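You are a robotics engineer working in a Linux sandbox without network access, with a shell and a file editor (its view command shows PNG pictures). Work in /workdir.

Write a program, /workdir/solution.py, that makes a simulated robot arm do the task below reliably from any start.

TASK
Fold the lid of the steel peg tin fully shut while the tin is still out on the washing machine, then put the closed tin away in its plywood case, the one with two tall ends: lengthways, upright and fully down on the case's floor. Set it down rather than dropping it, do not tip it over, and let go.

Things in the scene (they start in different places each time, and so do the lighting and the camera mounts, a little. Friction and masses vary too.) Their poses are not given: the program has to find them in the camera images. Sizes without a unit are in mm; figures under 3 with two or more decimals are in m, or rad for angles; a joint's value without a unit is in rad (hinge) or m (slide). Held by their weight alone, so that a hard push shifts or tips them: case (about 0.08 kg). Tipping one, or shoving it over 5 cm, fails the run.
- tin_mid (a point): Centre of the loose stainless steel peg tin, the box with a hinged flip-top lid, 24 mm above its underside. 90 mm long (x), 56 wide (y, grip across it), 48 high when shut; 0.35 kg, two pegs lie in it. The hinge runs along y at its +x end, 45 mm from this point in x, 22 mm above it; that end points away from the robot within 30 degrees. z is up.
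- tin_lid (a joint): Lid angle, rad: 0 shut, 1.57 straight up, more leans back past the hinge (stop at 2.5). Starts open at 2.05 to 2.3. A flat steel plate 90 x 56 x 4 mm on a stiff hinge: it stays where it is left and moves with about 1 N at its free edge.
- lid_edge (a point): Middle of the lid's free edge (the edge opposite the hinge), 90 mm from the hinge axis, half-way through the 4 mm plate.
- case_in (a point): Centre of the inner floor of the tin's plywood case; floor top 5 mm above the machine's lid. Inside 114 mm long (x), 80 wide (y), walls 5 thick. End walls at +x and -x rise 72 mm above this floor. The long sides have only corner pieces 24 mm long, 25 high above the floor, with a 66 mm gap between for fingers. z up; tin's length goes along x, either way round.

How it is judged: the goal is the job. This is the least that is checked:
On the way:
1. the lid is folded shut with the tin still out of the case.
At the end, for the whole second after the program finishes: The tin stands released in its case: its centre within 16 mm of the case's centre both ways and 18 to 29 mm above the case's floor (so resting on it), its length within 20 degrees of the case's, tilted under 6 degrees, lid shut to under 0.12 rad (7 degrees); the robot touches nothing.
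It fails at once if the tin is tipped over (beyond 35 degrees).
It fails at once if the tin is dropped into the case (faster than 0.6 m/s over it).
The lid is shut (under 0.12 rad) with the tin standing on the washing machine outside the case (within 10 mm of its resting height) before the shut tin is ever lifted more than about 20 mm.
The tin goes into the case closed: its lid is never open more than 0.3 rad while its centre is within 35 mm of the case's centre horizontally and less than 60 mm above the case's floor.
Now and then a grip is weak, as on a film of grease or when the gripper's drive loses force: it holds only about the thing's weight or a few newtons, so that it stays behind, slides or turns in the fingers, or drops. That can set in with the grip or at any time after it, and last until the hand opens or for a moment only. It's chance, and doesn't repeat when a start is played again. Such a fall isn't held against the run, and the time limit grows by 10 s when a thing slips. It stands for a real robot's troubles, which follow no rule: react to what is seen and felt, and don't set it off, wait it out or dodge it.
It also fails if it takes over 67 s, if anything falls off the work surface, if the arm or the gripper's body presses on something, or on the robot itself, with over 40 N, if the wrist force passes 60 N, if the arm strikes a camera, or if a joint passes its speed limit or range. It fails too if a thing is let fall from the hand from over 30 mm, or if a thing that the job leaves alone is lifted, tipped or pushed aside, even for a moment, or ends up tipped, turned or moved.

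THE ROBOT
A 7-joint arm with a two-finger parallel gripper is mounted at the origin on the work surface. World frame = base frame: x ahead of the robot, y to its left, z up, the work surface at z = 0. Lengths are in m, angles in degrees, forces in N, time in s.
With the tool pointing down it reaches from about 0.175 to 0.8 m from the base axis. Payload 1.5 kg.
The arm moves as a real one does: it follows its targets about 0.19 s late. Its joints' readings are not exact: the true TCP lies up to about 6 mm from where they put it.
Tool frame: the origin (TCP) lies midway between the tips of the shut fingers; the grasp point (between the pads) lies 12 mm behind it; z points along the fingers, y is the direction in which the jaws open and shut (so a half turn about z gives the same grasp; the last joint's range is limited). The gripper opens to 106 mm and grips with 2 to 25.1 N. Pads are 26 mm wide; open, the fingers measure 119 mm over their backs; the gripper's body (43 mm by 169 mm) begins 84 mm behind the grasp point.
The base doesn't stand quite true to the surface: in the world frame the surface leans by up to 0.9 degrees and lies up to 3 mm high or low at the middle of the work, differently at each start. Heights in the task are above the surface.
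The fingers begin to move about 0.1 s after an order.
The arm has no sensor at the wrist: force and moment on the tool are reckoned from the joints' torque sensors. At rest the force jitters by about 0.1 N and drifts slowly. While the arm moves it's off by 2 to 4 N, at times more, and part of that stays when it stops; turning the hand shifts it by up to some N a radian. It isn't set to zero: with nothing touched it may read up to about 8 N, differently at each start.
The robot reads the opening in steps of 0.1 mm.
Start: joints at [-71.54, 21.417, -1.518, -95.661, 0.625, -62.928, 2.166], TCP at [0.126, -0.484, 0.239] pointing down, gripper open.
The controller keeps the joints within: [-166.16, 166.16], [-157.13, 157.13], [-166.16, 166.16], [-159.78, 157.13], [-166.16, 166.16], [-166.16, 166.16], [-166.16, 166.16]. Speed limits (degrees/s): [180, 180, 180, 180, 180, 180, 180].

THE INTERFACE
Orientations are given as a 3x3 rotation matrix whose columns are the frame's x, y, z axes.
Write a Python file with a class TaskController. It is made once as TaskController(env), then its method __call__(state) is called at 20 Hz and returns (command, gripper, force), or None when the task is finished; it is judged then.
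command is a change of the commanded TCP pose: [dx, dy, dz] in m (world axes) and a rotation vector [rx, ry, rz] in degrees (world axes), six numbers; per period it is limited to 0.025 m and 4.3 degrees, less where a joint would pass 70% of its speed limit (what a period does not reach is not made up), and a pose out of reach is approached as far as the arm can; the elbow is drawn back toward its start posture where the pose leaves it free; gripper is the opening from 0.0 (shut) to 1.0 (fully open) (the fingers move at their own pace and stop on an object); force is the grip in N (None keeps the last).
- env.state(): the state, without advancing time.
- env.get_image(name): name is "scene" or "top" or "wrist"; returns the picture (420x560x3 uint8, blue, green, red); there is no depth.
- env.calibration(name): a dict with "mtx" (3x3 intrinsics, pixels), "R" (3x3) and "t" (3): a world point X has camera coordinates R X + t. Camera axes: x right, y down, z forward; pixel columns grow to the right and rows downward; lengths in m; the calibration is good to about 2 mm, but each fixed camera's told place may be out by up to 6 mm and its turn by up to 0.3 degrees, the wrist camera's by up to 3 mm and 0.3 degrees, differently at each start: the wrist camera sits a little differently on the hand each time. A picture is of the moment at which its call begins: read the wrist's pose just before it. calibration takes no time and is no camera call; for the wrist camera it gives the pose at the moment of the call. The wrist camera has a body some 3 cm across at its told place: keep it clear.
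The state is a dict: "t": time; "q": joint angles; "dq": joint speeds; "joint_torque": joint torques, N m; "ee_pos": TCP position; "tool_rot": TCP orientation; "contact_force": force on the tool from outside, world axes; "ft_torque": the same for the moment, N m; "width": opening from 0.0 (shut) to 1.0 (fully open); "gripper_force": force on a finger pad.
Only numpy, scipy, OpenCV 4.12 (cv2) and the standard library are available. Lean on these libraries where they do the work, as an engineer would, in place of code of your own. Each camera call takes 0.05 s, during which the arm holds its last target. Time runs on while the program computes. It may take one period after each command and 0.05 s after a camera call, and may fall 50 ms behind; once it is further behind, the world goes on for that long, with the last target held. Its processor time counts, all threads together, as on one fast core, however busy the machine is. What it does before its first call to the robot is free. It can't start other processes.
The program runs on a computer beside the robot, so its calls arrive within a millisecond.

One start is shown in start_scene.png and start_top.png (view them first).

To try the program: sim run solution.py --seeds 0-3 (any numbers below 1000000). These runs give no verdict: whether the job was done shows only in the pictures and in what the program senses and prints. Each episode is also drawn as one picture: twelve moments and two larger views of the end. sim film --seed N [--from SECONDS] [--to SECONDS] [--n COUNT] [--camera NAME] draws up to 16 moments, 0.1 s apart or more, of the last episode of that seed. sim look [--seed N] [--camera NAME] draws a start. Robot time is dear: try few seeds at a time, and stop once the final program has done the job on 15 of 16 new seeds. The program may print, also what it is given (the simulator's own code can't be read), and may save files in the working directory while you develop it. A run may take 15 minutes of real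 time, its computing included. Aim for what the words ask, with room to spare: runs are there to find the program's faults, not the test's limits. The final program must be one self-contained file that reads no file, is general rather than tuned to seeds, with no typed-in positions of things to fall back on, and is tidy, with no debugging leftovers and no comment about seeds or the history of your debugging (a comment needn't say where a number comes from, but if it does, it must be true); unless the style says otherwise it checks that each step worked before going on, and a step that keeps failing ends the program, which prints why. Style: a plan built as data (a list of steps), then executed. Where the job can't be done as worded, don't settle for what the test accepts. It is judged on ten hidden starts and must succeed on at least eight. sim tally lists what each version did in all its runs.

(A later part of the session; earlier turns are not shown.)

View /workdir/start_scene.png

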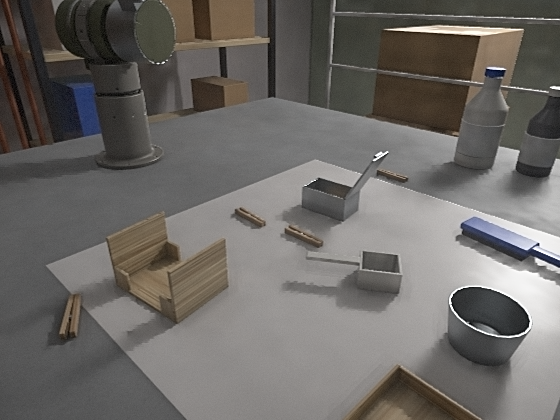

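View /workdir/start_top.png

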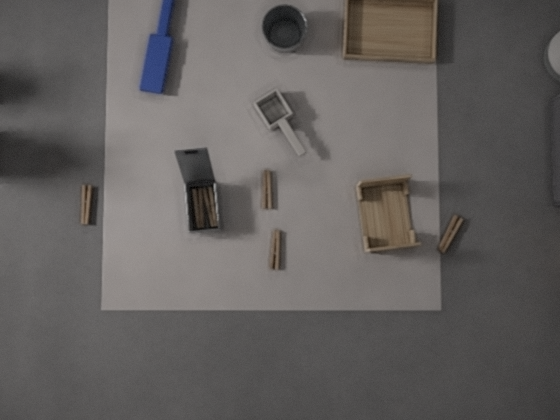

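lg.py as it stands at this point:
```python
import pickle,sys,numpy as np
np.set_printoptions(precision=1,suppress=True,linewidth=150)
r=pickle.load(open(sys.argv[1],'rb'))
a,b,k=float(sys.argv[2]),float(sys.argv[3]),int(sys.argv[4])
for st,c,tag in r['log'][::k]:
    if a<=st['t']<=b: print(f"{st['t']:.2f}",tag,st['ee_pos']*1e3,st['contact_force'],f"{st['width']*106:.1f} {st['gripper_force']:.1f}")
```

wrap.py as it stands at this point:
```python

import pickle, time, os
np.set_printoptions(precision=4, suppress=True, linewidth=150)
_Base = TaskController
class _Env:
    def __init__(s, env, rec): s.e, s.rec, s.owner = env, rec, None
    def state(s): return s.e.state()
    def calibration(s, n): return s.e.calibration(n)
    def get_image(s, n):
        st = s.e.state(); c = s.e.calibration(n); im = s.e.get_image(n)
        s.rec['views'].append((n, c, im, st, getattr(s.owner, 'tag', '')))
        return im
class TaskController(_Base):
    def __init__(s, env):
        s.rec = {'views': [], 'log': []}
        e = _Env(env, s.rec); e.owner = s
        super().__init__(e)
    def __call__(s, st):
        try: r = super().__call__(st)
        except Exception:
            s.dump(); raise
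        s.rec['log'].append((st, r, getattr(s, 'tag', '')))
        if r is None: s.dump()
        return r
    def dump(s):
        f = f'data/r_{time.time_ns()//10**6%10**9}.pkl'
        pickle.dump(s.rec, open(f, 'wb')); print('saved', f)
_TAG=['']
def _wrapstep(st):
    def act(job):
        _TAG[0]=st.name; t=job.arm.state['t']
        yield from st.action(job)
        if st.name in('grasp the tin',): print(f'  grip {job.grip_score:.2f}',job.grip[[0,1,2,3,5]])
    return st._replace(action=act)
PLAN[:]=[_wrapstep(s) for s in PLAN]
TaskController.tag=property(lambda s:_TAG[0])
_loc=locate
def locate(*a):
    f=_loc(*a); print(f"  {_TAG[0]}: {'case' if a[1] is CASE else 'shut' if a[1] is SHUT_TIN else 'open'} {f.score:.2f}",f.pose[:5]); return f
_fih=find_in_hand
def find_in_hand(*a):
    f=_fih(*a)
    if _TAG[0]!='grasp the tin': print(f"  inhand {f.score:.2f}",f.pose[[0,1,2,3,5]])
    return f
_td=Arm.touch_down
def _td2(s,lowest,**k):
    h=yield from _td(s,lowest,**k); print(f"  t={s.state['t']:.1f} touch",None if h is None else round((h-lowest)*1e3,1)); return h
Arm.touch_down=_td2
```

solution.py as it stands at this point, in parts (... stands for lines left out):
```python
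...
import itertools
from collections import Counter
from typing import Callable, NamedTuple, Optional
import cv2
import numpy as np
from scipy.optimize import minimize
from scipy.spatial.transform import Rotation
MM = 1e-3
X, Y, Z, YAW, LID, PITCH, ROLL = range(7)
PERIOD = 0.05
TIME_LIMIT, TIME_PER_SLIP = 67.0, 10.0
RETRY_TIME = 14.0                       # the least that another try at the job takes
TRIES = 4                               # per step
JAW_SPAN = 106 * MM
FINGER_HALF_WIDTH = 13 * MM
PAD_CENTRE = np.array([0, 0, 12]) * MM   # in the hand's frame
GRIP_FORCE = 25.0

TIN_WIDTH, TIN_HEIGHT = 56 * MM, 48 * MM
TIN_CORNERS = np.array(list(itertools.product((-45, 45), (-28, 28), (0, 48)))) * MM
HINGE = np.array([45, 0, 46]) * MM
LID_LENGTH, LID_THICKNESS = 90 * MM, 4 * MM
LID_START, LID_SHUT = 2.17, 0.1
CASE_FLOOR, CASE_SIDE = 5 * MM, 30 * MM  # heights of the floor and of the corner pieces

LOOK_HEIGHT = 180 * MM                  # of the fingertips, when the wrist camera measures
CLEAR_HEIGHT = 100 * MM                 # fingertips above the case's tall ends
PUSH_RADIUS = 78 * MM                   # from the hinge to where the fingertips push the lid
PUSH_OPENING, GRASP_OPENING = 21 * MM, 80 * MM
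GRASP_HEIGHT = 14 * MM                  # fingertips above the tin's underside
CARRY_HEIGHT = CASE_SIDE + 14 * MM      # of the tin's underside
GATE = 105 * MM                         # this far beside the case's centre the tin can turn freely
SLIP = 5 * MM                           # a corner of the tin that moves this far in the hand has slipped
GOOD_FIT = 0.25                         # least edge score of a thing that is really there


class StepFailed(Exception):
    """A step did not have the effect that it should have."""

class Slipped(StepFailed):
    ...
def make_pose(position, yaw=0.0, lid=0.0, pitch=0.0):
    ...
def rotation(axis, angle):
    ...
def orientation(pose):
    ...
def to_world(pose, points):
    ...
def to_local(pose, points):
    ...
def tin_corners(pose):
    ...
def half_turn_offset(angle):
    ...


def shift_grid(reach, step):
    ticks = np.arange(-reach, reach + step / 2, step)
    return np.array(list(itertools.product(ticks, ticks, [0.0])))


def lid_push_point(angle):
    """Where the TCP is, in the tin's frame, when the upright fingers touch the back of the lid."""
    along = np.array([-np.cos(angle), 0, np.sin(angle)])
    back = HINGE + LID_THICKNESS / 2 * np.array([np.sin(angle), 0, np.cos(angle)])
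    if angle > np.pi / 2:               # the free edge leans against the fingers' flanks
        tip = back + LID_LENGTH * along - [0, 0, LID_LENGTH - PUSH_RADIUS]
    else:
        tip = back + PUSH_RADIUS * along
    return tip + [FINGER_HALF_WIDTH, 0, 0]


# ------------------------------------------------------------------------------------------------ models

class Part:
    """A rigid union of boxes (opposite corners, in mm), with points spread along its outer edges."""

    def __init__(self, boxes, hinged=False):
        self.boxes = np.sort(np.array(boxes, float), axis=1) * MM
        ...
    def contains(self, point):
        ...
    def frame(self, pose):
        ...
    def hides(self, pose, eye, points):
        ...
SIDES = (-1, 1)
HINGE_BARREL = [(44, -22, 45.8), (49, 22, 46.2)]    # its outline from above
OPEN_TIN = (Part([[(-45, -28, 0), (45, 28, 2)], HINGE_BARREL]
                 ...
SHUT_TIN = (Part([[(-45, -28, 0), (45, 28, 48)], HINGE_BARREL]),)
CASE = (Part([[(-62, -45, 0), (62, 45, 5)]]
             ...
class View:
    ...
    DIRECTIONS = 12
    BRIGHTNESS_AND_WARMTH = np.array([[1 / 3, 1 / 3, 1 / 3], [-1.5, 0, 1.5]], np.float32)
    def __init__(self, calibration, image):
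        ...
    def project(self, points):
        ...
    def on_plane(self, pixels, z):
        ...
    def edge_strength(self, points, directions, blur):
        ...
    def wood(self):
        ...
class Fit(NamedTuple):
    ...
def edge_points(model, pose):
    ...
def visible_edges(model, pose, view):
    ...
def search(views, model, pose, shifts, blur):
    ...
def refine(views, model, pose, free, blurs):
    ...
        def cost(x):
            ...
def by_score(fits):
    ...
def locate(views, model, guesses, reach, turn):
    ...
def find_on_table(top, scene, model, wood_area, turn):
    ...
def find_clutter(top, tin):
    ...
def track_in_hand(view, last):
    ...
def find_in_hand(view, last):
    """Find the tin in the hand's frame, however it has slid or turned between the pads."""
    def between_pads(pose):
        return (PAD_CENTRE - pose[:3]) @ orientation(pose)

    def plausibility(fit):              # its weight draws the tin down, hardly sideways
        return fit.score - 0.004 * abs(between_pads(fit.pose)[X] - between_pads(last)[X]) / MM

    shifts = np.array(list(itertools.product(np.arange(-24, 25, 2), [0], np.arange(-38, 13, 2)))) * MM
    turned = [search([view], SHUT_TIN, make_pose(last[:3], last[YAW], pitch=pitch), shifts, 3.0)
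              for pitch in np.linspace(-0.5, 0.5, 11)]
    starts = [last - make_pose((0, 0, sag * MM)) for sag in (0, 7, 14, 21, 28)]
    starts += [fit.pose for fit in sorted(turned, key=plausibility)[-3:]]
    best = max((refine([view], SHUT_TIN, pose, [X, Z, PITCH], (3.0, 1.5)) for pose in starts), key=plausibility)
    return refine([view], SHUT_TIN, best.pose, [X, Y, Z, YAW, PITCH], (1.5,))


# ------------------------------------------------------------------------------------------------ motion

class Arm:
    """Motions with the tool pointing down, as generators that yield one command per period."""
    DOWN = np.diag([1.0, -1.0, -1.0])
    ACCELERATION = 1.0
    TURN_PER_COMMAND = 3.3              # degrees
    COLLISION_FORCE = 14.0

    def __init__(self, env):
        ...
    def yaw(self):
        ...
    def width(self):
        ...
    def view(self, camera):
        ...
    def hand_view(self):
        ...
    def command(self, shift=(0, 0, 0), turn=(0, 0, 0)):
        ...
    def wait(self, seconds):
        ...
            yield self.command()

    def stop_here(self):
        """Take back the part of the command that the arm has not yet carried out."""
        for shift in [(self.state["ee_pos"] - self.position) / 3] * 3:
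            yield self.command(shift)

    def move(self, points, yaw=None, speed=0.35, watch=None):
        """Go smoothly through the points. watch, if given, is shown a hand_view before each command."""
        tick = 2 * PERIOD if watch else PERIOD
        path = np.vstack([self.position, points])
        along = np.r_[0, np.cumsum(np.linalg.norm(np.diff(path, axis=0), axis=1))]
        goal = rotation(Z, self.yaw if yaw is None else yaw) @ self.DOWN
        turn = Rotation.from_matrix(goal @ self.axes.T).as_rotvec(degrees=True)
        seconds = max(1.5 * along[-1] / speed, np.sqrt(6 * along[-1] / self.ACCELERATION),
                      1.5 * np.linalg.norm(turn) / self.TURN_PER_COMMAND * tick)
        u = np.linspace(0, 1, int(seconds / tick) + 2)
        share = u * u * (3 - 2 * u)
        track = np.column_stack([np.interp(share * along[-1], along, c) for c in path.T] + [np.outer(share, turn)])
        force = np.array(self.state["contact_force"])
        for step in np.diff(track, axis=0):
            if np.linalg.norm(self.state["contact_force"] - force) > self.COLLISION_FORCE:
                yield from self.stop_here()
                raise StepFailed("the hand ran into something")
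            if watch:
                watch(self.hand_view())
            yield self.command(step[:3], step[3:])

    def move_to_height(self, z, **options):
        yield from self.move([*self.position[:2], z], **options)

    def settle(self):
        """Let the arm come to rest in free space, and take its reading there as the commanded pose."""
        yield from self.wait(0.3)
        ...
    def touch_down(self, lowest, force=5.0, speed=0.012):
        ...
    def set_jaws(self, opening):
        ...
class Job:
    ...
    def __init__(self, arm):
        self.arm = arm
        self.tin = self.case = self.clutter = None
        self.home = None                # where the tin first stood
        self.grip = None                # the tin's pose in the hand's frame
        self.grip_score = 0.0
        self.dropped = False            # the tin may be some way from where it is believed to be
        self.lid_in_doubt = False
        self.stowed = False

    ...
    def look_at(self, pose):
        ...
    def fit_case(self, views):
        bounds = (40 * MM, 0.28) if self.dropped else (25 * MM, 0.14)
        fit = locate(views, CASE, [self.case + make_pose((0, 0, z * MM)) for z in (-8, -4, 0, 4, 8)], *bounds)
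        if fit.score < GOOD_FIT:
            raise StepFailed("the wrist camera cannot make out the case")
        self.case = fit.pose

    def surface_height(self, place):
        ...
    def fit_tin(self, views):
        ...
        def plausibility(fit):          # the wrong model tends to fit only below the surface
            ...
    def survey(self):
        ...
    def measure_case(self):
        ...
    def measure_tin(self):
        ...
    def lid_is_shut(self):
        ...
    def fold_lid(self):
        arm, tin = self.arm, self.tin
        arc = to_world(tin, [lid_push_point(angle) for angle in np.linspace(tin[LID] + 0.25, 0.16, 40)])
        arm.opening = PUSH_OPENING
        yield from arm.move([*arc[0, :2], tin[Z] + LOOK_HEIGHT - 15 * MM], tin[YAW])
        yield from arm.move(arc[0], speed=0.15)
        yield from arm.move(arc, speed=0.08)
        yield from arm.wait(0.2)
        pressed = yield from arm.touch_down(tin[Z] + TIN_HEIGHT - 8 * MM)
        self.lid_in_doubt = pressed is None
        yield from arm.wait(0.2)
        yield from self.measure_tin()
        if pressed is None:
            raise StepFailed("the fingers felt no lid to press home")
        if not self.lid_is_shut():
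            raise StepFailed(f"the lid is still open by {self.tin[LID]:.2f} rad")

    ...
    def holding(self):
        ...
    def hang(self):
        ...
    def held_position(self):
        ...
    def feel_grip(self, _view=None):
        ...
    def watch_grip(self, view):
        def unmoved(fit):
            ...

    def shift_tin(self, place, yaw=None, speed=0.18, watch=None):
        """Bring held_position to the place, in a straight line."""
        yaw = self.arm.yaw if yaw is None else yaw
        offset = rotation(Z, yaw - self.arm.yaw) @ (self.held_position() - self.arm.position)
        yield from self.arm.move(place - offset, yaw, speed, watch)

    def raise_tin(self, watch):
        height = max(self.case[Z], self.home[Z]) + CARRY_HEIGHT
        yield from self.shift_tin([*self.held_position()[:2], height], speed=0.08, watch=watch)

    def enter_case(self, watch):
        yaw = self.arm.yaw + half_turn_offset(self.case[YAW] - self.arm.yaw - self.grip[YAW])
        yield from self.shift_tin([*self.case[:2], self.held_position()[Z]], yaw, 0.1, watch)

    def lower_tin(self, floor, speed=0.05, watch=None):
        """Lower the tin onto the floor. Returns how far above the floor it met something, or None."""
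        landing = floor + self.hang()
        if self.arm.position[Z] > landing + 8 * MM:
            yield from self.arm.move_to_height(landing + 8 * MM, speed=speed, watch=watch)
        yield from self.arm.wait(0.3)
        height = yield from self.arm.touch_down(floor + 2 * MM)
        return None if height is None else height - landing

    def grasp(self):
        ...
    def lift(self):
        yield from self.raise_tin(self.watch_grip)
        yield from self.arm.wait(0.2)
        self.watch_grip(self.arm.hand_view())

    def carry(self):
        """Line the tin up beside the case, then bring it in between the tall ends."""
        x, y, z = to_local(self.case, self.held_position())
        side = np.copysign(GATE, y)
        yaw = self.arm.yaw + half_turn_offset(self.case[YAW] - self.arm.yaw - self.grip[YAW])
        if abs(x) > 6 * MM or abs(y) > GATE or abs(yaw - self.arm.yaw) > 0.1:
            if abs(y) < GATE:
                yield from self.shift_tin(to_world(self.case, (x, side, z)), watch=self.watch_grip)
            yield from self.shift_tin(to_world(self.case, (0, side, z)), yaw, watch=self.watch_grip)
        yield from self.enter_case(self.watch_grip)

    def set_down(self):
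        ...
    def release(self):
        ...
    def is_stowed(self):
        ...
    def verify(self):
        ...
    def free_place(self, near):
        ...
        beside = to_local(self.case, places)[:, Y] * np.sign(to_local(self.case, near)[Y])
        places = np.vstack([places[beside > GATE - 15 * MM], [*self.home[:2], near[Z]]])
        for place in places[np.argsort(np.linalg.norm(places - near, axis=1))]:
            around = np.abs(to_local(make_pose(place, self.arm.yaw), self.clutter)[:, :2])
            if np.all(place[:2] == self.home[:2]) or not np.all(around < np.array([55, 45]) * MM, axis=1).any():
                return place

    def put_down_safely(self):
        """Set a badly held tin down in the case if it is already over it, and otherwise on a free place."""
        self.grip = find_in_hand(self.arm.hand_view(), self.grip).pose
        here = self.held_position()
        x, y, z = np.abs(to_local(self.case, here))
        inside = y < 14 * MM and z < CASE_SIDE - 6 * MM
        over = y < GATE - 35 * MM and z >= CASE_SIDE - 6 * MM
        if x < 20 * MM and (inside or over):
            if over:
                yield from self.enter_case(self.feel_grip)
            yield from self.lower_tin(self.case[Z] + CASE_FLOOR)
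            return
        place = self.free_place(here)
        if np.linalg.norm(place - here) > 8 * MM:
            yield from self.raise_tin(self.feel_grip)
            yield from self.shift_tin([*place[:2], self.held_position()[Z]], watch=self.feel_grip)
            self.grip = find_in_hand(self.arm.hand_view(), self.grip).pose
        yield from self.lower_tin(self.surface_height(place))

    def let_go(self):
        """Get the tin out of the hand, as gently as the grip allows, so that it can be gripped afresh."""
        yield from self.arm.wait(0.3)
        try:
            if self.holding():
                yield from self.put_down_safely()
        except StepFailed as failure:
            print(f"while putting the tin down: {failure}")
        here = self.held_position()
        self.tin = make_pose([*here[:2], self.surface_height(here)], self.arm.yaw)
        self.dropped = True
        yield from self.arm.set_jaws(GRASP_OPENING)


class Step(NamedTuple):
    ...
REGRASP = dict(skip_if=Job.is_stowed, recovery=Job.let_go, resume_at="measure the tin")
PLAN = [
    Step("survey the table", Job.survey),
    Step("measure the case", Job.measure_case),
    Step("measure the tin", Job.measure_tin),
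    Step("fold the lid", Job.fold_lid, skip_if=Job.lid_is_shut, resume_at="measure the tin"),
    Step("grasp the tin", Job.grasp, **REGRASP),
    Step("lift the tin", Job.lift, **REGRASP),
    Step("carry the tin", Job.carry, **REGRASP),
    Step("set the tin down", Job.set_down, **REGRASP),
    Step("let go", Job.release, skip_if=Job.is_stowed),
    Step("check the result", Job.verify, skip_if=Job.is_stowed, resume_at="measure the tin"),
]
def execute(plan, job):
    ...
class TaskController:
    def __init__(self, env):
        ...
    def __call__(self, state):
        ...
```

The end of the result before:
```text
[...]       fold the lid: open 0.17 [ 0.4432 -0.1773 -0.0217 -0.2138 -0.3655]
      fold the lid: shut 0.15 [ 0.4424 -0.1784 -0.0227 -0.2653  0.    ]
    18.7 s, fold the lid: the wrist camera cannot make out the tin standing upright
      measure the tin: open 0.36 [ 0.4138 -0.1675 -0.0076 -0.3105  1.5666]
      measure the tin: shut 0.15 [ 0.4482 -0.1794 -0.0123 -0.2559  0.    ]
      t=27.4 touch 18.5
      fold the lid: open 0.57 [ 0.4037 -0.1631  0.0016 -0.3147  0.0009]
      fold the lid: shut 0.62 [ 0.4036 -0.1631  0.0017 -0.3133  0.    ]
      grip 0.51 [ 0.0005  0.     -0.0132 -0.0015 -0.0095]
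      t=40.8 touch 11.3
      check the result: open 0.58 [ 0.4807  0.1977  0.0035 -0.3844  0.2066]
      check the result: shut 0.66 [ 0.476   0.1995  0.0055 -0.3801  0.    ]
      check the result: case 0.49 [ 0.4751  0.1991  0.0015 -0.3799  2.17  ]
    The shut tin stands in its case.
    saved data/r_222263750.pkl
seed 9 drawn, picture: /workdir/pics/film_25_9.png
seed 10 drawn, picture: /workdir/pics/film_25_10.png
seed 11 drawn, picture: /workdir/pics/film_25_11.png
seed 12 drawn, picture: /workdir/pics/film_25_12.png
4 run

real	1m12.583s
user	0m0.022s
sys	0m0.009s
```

```bash
cd /workdir; sim film --seed 12 --from 11 --to 15.5 --n 16 --camera scene; python3 lg.py data/r_222263750.pkl 11 16 3;  sim film --seed 10 --from 25.5 --to 33 --n 16 --camera scene; sim film --seed 11 --from 23.5 --to 26.5 --n 12 --camera scene; sim tally
```

```text
picture: /workdir/pics/part_1_12.png
11.02 fold the lid [ 595.1 -233.1  168.4] [ 0.9  2.  -0.9] 21.0 0.0
11.17 fold the lid [ 611.7 -233.9  166.3] [ 1.3  1.  -1.4] 21.0 0.0
11.32 fold the lid [ 616.4 -234.7  164.9] [ 0.9  1.  -0.4] 21.0 0.0
11.47 fold the lid [ 619.  -234.7  154.6] [1.6 0.9 1. ] 21.0 0.0
11.62 fold the lid [ 618.7 -233.7  134.8] [2.  2.9 0.1] 21.0 0.0
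11.77 fold the lid [ 618.2 -234.2  114.7] [1.5 2.6 1. ] 21.0 0.0
11.92 fold the lid [ 618.  -234.    99.4] [ 1.9  2.8 -0.2] 21.0 0.0
12.07 fold the lid [ 618.1 -234.2   94. ] [ 2.5  2.2 -0.5] 21.0 0.0
12.22 fold the lid [ 617.3 -234.1   93.4] [ 2.7  1.6 -1. ] 21.0 0.0
12.37 fold the lid [ 615.4 -233.8   95.7] [ 2.2  1.7 -1.2] 21.0 0.0
12.52 fold the lid [ 612.7 -232.7   99.4] [ 2.3  1.7 -1.1] 21.0 0.0
12.67 fold the lid [ 608.5 -231.3  103.9] [ 1.7  2.6 -1.3] 21.0 0.0
12.82 fold the lid [ 602.9 -229.4  108.7] [ 1.7  2.7 -1.5] 21.0 0.0
12.97 fold the lid [ 596.7 -227.3  113.7] [ 2.5  2.8 -1.9] 21.0 0.2
13.12 fold the lid [ 588.7 -224.7  118.4] [ 1.9  2.7 -1.1] 21.0 0.2
13.27 fold the lid [ 579.8 -221.8  122.6] [ 2.   2.6 -0.7] 21.0 0.3
13.42 fold the lid [ 569.8 -218.5  125.7] [ 2.6  2.5 -1.1] 21.0 0.3
13.57 fold the lid [ 559.2 -215.1  127.7] [ 1.8  1.8 -0.3] 21.0 0.3
13.72 fold the lid [ 548.4 -211.6  128.3] [2.1 1.4 0.1] 21.0 0.4
13.87 fold the lid [ 537.  -207.8  126.8] [2.7 2.  0.5] 21.0 0.3
14.02 fold the lid [ 526.1 -204.2  123.7] [3.  1.6 0.7] 21.0 0.3
14.17 fold the lid [ 516.  -200.9  119. ] [2.4 1.9 0.6] 21.0 0.3
14.32 fold the lid [ 507.  -198.   113.1] [2.  2.5 0.6] 21.0 0.3
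14.47 fold the lid [ 499.2 -195.4  106.3] [2.7 1.5 0.9] 21.0 0.3
14.62 fold the lid [ 493.  -193.4   99.7] [2.5 1.9 0.3] 21.0 0.3
14.77 fold the lid [ 488.  -191.7   92.4] [ 3.3  1.4 -0.1] 21.0 0.3
14.92 fold the lid [ 484.1 -190.5   85.1] [2.3 1.4 0.5] 21.0 0.3
15.07 fold the lid [ 481.4 -189.6   78.8] [2.9 1.1 0.4] 21.0 0.3
15.22 fold the lid [ 479.6 -189.    73.7] [ 2.   1.1 -0.4] 21.0 0.3
15.37 fold the lid [ 478.5 -188.6   70.1] [ 2.2  0.9 -0.5] 21.0 0.3
15.52 fold the lid [ 478.  -188.5   68.2] [ 2.4  1.7 -0.3] 21.0 0.3
15.67 fold the lid [ 477.9 -188.5   67.7] [ 2.2  2.  -0.1] 21.0 0.3
15.82 fold the lid [ 477.8 -188.4   67.6] [ 2.3  2.  -0. ] 21.0 0.3
15.97 fold the lid [ 477.7 -188.4   67.5] [ 1.9  2.  -0.2] 21.0 0.3
picture: /workdir/pics/part_2_10.png
picture: /workdir/pics/part_3_11.png
version 1, probe0.py: 12 runs, on seeds 0-11; peak wrist force 0 N, highest fall 0 mm, largest shift of a thing to be left alone 0 mm
version 2, dev.py: 1 runs, on seeds 1; peak wrist force 16 N, highest fall 0 mm, largest shift of a thing to be left alone 0 mm
version 3, dev.py: 4 runs, on seeds 2-5; peak wrist force 13 N, highest fall 16 mm, largest shift of a thing to be left alone 0 mm
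version 4, dev.py: 4 runs, on seeds 5-8; peak wrist force 11 N, highest fall 0 mm, largest shift of a thing to be left alone 0 mm
version 5, devf.py: 4 runs, on seeds 9-12; peak wrist force 14 N, highest fall 18 mm, largest shift of a thing to be left alone 2 mm
The program as it stands hasn't run.
```

View /workdir/pics/part_1_12.png

View /workdir/pics/part_2_10.png

View /workdir/pics/part_3_11.png

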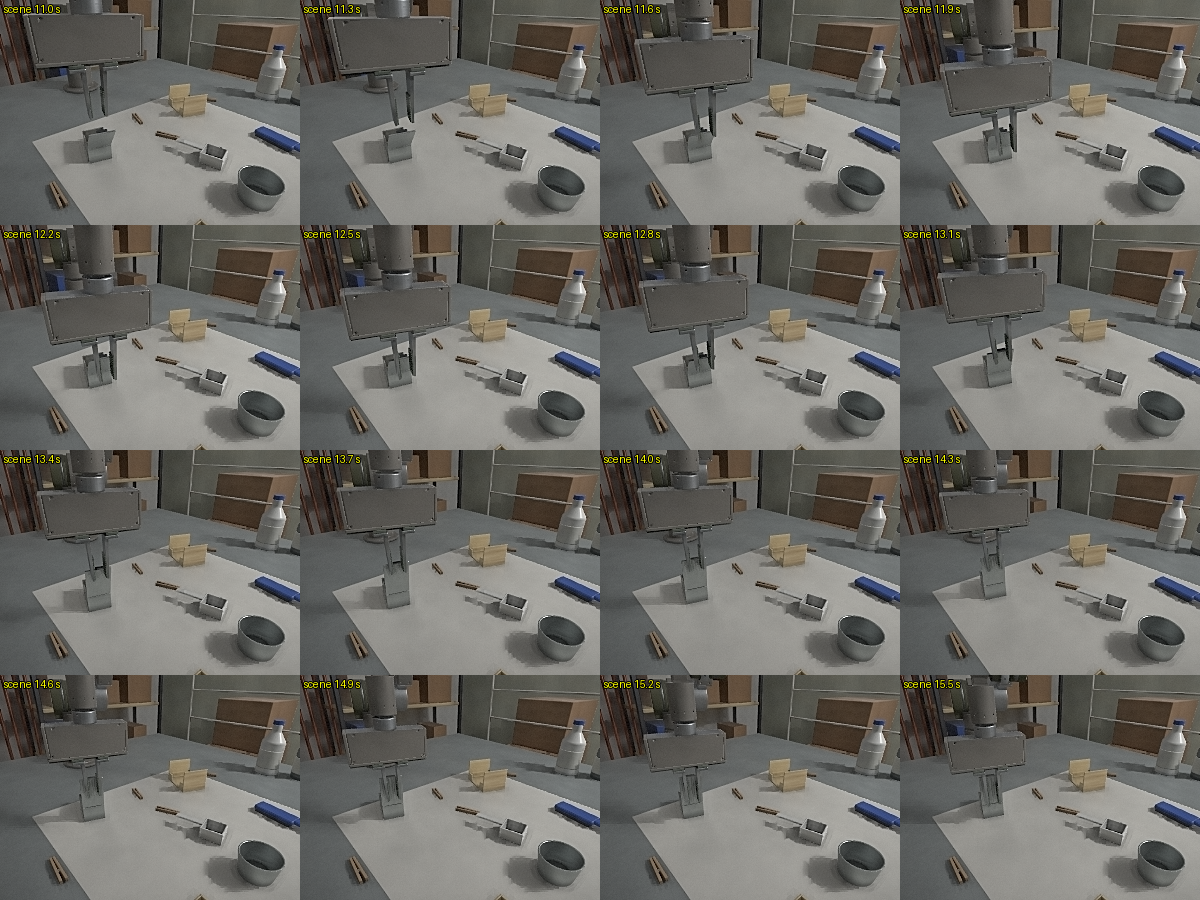

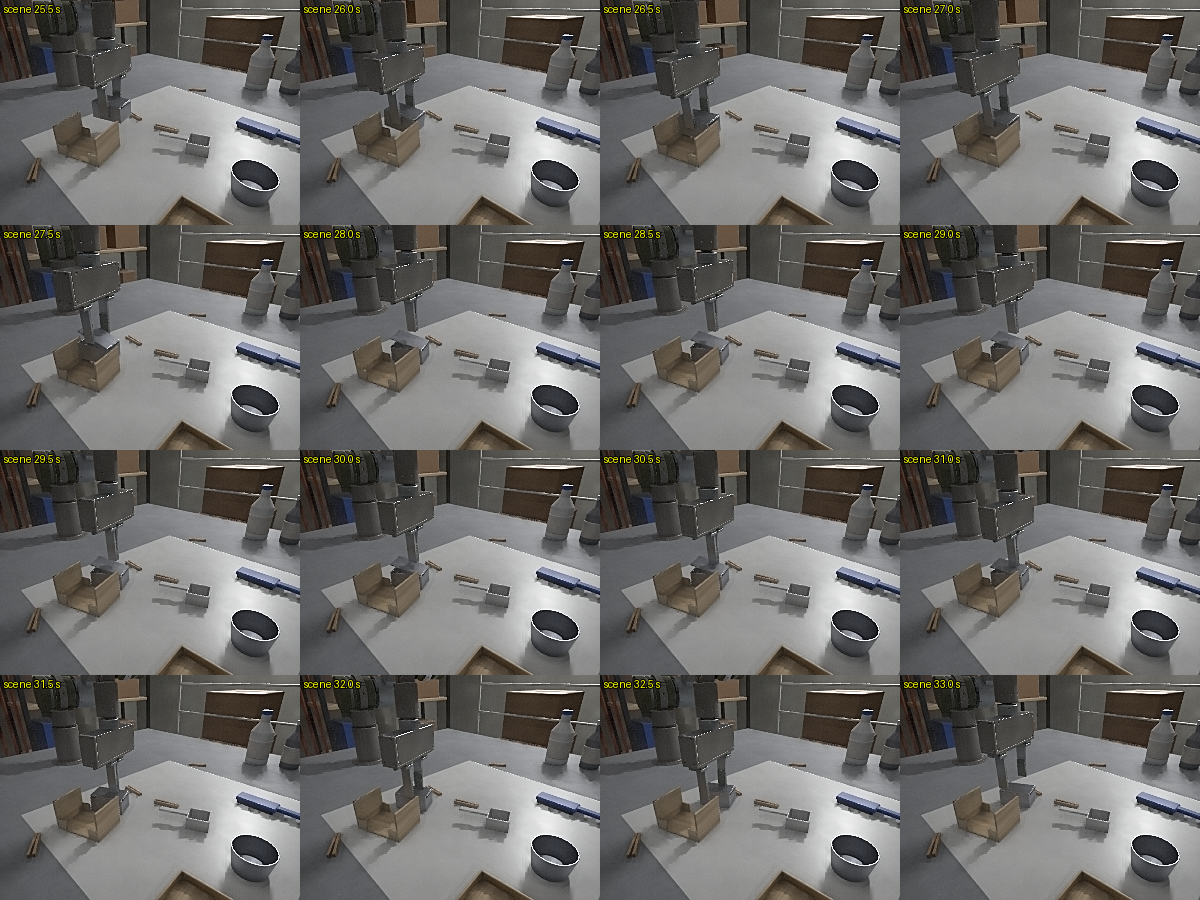

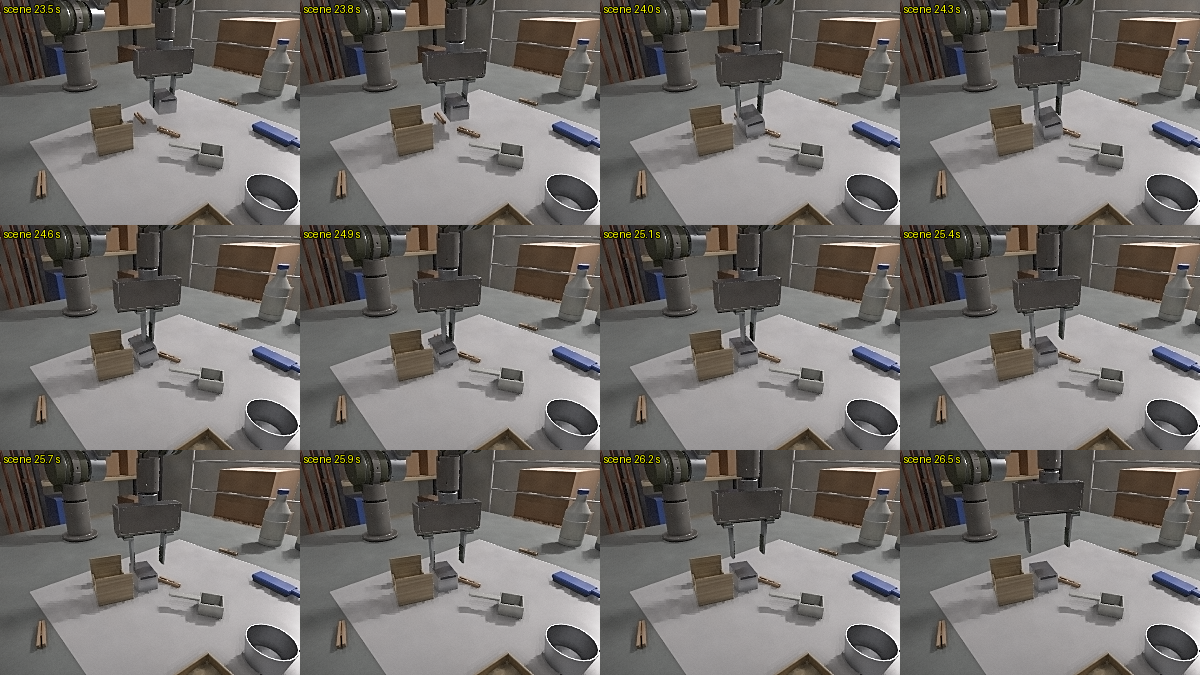

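```bash
cd /workdir; cat > t10.py <<'E'
import pickle,glob,numpy as np,solution as V
np.set_printoptions(precision=2,suppress=True,linewidth=220)
for f in sorted(glob.glob('data/r_*')):
    try: r=pickle.load(open(f,'rb'))
    except Exception: continue
    L=[(st,c) for st,c,tag in r['log'] if tag in('fold','fold the lid')]
    g=np.array([s['gripper_force'] for s,c in L]);P=np.array([s['ee_pos'] for s,c in L]);t=np.array([s['t'] for s,c in L])
    i=np.argmax(g>0.05);v=np.linalg.norm(np.gradient(P,t,axis=0),axis=1)
    print(f);print(' F',g[i:i+78:3]);print(' v',(v[i:i+78:3]*1e3).astype(int))
E
python3 t10.py
```

```text
data/r_221545767.pkl
 F [0.44 0.47 0.48 0.42 0.35 0.29 0.3  0.29 0.27 0.25 0.23 0.21 0.2  0.19 0.18 0.17 0.16 0.16 0.15 0.15 0.15 0.15]
 v [30 49 54 61 62 65 67 68 68 68 67 59 65 59 54 48 41 33 25 16  6  2]
data/r_221957862.pkl
 F [0.23 0.26 0.27 0.26 0.27 0.31 0.29 0.26 0.24 0.22 0.21 0.19 0.18 0.17 0.16 0.16 0.15 0.15 0.15 0.15 0.15 0.16 0.16 0.23 3.64 5.85]
 v [51 63 69 72 75 77 79 78 77 74 64 68 60 51 42 31 20  8  1  1 10 11 11 11  2  0]
data/r_221958821.pkl
 F [0.25 0.24 0.24 0.25 0.26 0.27 0.32 0.32 0.29 0.27 0.24 0.21 0.2  0.19 0.18 0.17 0.16 0.16 0.15 0.15 0.15 0.16 0.16 4.   4.95 3.82]
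 v [53 61 67 71 75 76 77 81 79 76 72 60 69 59 51 42 33 22 10  2  1  8 11  2  0  0]
data/r_221971781.pkl
 F [0.26 0.33 0.33 0.34 0.38 0.39 0.31 0.32 0.32 0.3  0.28 0.26 0.24 0.23 0.21 0.2  0.19 0.18 0.17 0.17 0.16 0.17 0.17 0.18 1.98 6.57]
 v [54 61 67 71 74 78 79 77 79 77 74 69 62 63 55 46 37 28 18  7  1  2 10 11  2  0]
data/r_221981092.pkl
 F [0.23 0.25 0.25 0.24 0.25 0.26 0.32 0.29 0.27 0.25 0.23 0.21 0.2  0.18 0.17 0.17 0.16 0.15 0.15 0.15 0.14 0.15 0.15 0.16 0.16 0.16]
 v [48 59 67 68 73 76 77 80 78 77 74 65 70 62 54 46 36 26 15  4  1  5 11 12 11 11]
data/r_222119156.pkl
 F [0.25 0.3  0.36 0.37 0.29 0.3  0.29 0.27 0.25 0.23 0.2  0.2  0.19 0.18 0.17 0.16 0.16 0.15 0.15 0.16 0.16 0.16 0.16 0.16 0.16 0.16]
 v [52 62 68 74 77 78 79 78 76 73 58 69 58 49 39 28 15  4  2 11 11 11 11 11 11 11]
data/r_222121144.pkl
 F [0.25 0.26 0.24 0.25 0.26 0.32 0.3  0.28 0.25 0.23 0.21 0.2  0.19 0.18 0.17 0.16 0.15 0.15 0.15 0.15 0.15 0.15 0.15 0.16 0.16 2.99]
 v [53 63 68 72 75 75 78 78 77 75 71 58 66 56 46 37 26 15  4  2 10 12 12 11 11  1]
data/r_222134238.pkl
 F [0.23 0.26 0.27 0.27 0.27 0.27 0.3  0.28 0.26 0.24 0.22 0.2  0.19 0.18 0.17 0.16 0.15 0.15 0.15 0.15 0.15 0.15 0.16 0.16 0.16 2.46]
 v [51 61 67 72 75 76 79 79 78 76 72 59 67 57 48 38 27 15  4  2 10 12 11 11 11  4]
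data/r_222137040.pkl
 F [0.25 0.34 0.33 0.35 0.38 0.39 0.31 0.32 0.32 0.3  0.28 0.26 0.25 0.23 0.21 0.2  0.19 0.18 0.17 0.17 0.17 0.17 0.17 0.18 0.18 4.28]
 v [54 62 67 71 74 78 79 77 78 76 73 68 61 61 53 43 35 25 14  3  2 10 12 12 12  1]
data/r_222263750.pkl
 F [0.25 0.24 0.25 0.26 0.27 0.32 0.35 0.31 0.32 0.31 0.31 0.31 0.33 0.3  0.31 0.32 0.32 0.32 0.32 0.32 0.32 0.32 0.   0.   0.   0.  ]
 v [ 51  63  67  72  75  76  80  79  77  75  71  65  57  58  47  37  27  15   4   1   1   9  81 101  53  69]
data/r_222268437.pkl
 F [0.23 0.3  0.39 0.46 0.36 0.29 0.31 0.29 0.27 0.25 0.23 0.21 0.2  0.19 0.18 0.17 0.16 0.15 0.15 0.15 0.16 0.16 0.16 0.16 0.16 0.16]
 v [50 61 66 71 78 76 78 78 77 75 71 57 65 56 46 37 26 15  5  2 10 11 12 12 12 11]
data/r_222278597.pkl
 F [0.24 0.24 0.24 0.24 0.25 0.25 0.32 0.32 0.3  0.28 0.25 0.24 0.22 0.21 0.2  0.19 0.18 0.17 0.16 0.16 0.16 0.17 0.17 0.17 0.17 0.18]
 v [48 60 68 69 74 76 75 82 79 77 66 74 65 58 49 40 30 19  7  1  8 12 12 11 11 11]
```

```bash
cd /workdir; python3 - <<'E'
s=open('solution.py').read()
def rep(a,b):
    global s
    assert s.count(a)==1,a
    s=s.replace(a,b)
rep(s[s.index("def lid_push_point"):s.index("# ------------------------------------------------------------------------------------------------ models")],'''def lid_push(angle):
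    """The TCP's place in the tin's frame and the hand's pitch, with the fingers against the back of the lid.

    The tin slides about as easily as its lid turns, so the push must be as light as can be. The fingers'
    flanks stay on the lid's free edge, where the lever is longest, until the lid is well past upright: the
    hand leans over it for that. They rub upward while the lid leans back, and downward from then on.
    """
    pitch = -np.interp(angle, (0.25, 1.1, 1.45, 1.95), (0, 0.5, 0.5, 0))
    overlap = np.interp(angle, (1.2, 1.85, 2.5), (15, 11, 19)) * MM     # fingertips past the free edge
    lid, hand = rotation(Y, angle), rotation(Y, pitch)
    edge = HINGE + lid @ [-LID_LENGTH, 0, LID_THICKNESS / 2]
    on_edge = angle - pitch > np.pi / 2
    corner = edge + overlap * (-hand[:, Z] if on_edge else lid[:, X])
    return np.r_[corner + FINGER_HALF_WIDTH * hand[:, X], pitch]


''')
rep("PUSH_RADIUS = 78 * MM                   # from the hinge to where the fingertips push the lid\n","")
rep("SLIP = 5 * MM ","SLIP = 7 * MM ")
rep(s[s.index("    def move(self"):s.index("    def move_to_height")],'''    def move(self, points, yaw=None, speed=0.35, watch=None, pitches=0.0):
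        """Go smoothly through the points. watch, if given, is shown a hand_view before each command."""
        tick = 2 * PERIOD if watch else PERIOD
        path = np.vstack([self.position, points])
        along = np.r_[0, np.cumsum(np.linalg.norm(np.diff(path, axis=0), axis=1) + 1e-9)]
        yaw_now, pitch_now, roll_now = Rotation.from_matrix(self.axes @ self.DOWN).as_euler("ZYX")
        turn = 0.0 if yaw is None else (yaw - yaw_now + np.pi) % (2 * np.pi) - np.pi
        progress = along / along[-1]
        angles = np.column_stack([yaw_now + turn * progress,
                                  np.r_[pitch_now, np.broadcast_to(pitches, len(path) - 1)],
                                  roll_now * (1 - progress)])
        turning = np.linalg.norm(np.diff(angles, axis=0), axis=1).sum()
        seconds = max(1.5 * along[-1] / speed, np.sqrt(6 * along[-1] / self.ACCELERATION),
                      1.5 * turning / self.TURN_PER_COMMAND * tick)
        u = np.linspace(0, 1, int(seconds / tick) + 2)[1:]
        track = np.column_stack([np.interp(u * u * (3 - 2 * u), progress, c) for c in np.hstack([path, angles]).T])
        force = np.array(self.state["contact_force"])
        for position, axes in zip(track[:, :3], Rotation.from_euler("ZYX", track[:, 3:]).as_matrix() @ self.DOWN):
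            if np.linalg.norm(self.state["contact_force"] - force) > self.COLLISION_FORCE:
                yield from self.stop_here()
                raise StepFailed("the hand ran into something")
            if watch:
                watch(self.hand_view())
            twist = Rotation.from_matrix(axes @ self.axes.T).as_rotvec(degrees=True)
            yield self.command(position - self.position, twist)

''')
rep("TURN_PER_COMMAND = 3.3              # degrees","TURN_PER_COMMAND = np.radians(3.3)")
rep("Motions with the tool pointing down, as","Motions of the downward hand, as")
rep(s[s.index("        arc = to_world(tin"):s.index("        yield from arm.wait(0.2)\n        pressed")],'''        pushes = np.array([lid_push(angle) for angle in np.linspace(tin[LID] + 0.25, 0.16, 50)])
        arc, pitches = to_world(tin, pushes[:, :3]), pushes[:, 3]
        arm.opening = PUSH_OPENING
        yield from arm.move([*arc[0, :2], tin[Z] + LOOK_HEIGHT - 15 * MM], tin[YAW], pitches=pitches[0])
        yield from arm.move(arc[0], speed=0.15, pitches=pitches[0])
        yield from arm.move(arc, speed=0.09, pitches=pitches)
''')
rep('''        self.lid_in_doubt = pressed is None
''','''        self.lid_in_doubt = self.displaced = pressed is None
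        if self.displaced:              # the fingers may have pushed the whole tin ahead of them
            self.tin = make_pose(to_world(tin, (-45 * MM, 0, 0)), tin[YAW], tin[LID])
''')
s=s.replace("self.dropped = False            #","self.displaced = False          #").replace("self.dropped","self.displaced")
rep('''        yield from self.arm.wait(0.2)
        self.watch_grip(self.arm.hand_view())
''','''        yield from self.arm.wait(0.2)
        view = self.arm.hand_view()
        self.watch_grip(view)
        self.grip_score, self.grip = track_in_hand(view, self.grip)     # now clear of its own shadow
''')
rep('''    def raise_tin(self, watch):
        height = max(self.case[Z], self.home[Z]) + CARRY_HEIGHT
        yield from self.shift_tin([*self.held_position()[:2], height], speed=0.08, watch=watch)
''','''    def carry_height(self):
        return max(self.case[Z], self.home[Z]) + CARRY_HEIGHT

    def raise_tin(self, watch):
        yield from self.shift_tin([*self.held_position()[:2], self.carry_height()], speed=0.08, watch=watch)
''')
rep('''        x, y, z = to_local(self.case, self.held_position())
        side = np.copysign(GATE, y)
''','''        x, y, _ = to_local(self.case, self.held_position())
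        side, z = np.copysign(GATE, y), self.carry_height() - self.case[Z]
''')
rep(s[s.index("    def put_down_safely"):s.index("    def let_go")],'''    def put_down_safely(self):
        """Set a badly held tin down: in the case if it is already over it, else on a free place if it can get there."""
        self.grip = find_in_hand(self.arm.hand_view(), self.grip).pose
        here = self.held_position()
        x, y, z = to_local(self.case, here)
        over_case = z > CASE_SIDE - 6 * MM and abs(y) < CASE_HALF_WIDTH + TIN_WIDTH / 2
        if abs(x) < 20 * MM and (over_case or abs(y) < 14 * MM):
            if over_case:
                yield from self.enter_case(self.feel_grip)
            yield from self.lower_tin(self.case[Z] + CASE_FLOOR, 0.05, self.feel_grip)
            return
        place = self.free_place(here)
        airborne = here[Z] - self.surface_height(here) > 14 * MM
        overlap = TIN_HEIGHT - self.hang()
        if np.linalg.norm(place - here) > 8 * MM and overlap > (12 if airborne else 24) * MM:
            if not airborne:
                yield from self.raise_tin(self.feel_grip)
            yield from self.shift_tin([*place[:2], self.held_position()[Z]], watch=self.feel_grip)
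            self.grip = find_in_hand(self.arm.hand_view(), self.grip).pose
        yield from self.lower_tin(self.surface_height(self.held_position()), 0.05, self.feel_grip)

''')
rep("def lower_tin(self, floor, speed=0.05, watch=None):","def lower_tin(self, floor, speed, watch):")
rep("        yield from self.arm.wait(0.3)\n        height =","        yield from self.arm.wait(0.3)\n        self.feel_grip()\n        height =")
rep("CASE_FLOOR, CASE_SIDE =","CASE_HALF_WIDTH = 45 * MM\nCASE_FLOOR, CASE_SIDE =")
open('solution.py','w').write(s)
s=open('wrap.py').read()
s=s.replace("        s.rec['views'].append(","        s.k=getattr(s,'k',0)+1\n        if s.k%3==0 or _TAG[0] not in('lift the tin','carry the tin','set the tin down'): s.rec['views'].append(")
open('wrap.py','w').write(s)
s=open('inject.py').read()
s=s.replace("lid_push_point","lid_push")
open('inject.py','w').write(s)
E
mkdir old; mv data/r_* old/; printf '\n\n\n' > faults.txt; cat solution.py wrap.py > dev.py; sim run dev.py --seeds 11-12; python3 t10.py; sim film --seed 12 --from 11.5 --to 16.5 --n 12 --camera scene
```

```text
seed 11: ran (33.3 s, 3.05 s of it while the program computed)
  peaks (forces smoothed over 0.04 s; joint_speed as a share of its limit): {'wrist_N': 11.3, 'joint_speed': 0.55}
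  printed:
      measure the case: case 0.56 [ 0.4739 -0.1372 -0.0021 -0.3629  2.17  ]
      measure the tin: open 0.59 [ 0.4637  0.1612 -0.0043 -0.4611  2.1691]
      t=14.6 touch 10.3
      fold the lid: open 0.54 [ 0.4439  0.1704 -0.0099 -0.4535  0.0229]
      fold the lid: shut 0.58 [ 0.4441  0.1701 -0.0076 -0.4516  0.    ]
      grip 0.50 [-0.0018 -0.0016 -0.0133 -0.0031  0.0184]
      t=27.8 touch 8.5
      check the result: open 0.56 [ 0.4781 -0.1394 -0.0002 -0.3514  0.1551]
      check the result: shut 0.69 [ 0.4739 -0.1374  0.0011 -0.3625  0.    ]
      check the result: case 0.58 [ 0.4735 -0.1375 -0.0023 -0.3641  2.17  ]
    The shut tin stands in its case.
    saved data/r_222471888.pkl
seed 12: ran (39.66 s, 13.51 s of it while the program computed)
  peaks (forces smoothed over 0.04 s; joint_speed as a share of its limit): {'wrist_N': 6.34, 'joint_speed': 0.56}
  printed:
      measure the case: case 0.51 [ 0.4752  0.1993  0.0008 -0.3788  2.17  ]
      measure the tin: open 0.64 [ 0.4952 -0.1933  0.0041 -0.3162  2.2215]
      t=17.0 touch 6.1
      fold the lid: open 0.13 [ 0.4731 -0.1796  0.0028 -0.2961  0.6062]
      fold the lid: shut 0.13 [ 0.4488 -0.1797 -0.0209 -0.2821  0.    ]
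    20.0 s, fold the lid: the wrist camera cannot make out the tin standing upright
      measure the tin: open 0.32 [ 0.3783 -0.1578 -0.0879 -0.3147  1.5312]
      measure the tin: shut 0.13 [ 0.4547 -0.1804 -0.0099 -0.2581  0.    ]
    22.1 s, measure the tin: the wrist camera cannot make out the tin standing upright
      measure the tin: open 0.26 [ 0.34   -0.1501 -0.1914 -0.29    1.3369]
      measure the tin: shut 0.14 [ 0.4577 -0.181  -0.0042 -0.2571  0.    ]
    26.5 s, measure the tin: the wrist camera cannot make out the tin standing upright
      measure the tin: open 0.36 [ 0.3946 -0.1602 -0.0456 -0.3281  1.6113]
      measure the tin: shut 0.14 [ 0.4563 -0.1805 -0.0071 -0.2519  0.    ]
    31.1 s, measure the tin: the wrist camera cannot make out the tin standing upright
      measure the tin: open 0.36 [ 0.3939 -0.1599 -0.0474 -0.3367  1.6141]
      measure the tin: shut 0.13 [ 0.4495 -0.1792 -0.0202 -0.2643  0.    ]
    35.7 s, measure the tin: the wrist camera cannot make out the tin standing upright
    Giving up, with no tries or time left to measure the tin: the wrist camera cannot make out the tin standing upright
    saved data/r_222463660.pkl
seed 11 drawn, picture: /workdir/pics/film_27_11.png
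seed 12 drawn, picture: /workdir/pics/film_27_12.png
2 run
data/r_222463660.pkl
 F [0.27 0.25 0.33 0.24 0.28 0.67 0.92 1.5  0.87 0.61 0.54 0.44 0.37 0.35 0.14 0.   0.12 0.01 0.   0.   0.   0.   0.   0.   0.   0.  ]
 v [ 61  70  66  81  81  99  71  86 129  64  87  69  65  55  48  30  15   5   3  10  11  12  12  12  12  12]
data/r_222471888.pkl
 F [0.24 0.24 0.24 0.24 0.37 0.85 0.47 0.43 0.29 0.31 0.32 0.3  0.27 0.26 0.25 0.23 0.22 0.21 0.21 0.22 0.22 0.22 0.23 0.23 2.53 5.98]
 v [ 55  68  61  83  80 110  85  80  92  77  74  70  59  56  44  37  22   8   2  10  11  11  11  11   5   1]
picture: /workdir/pics/part_4_12.png
```

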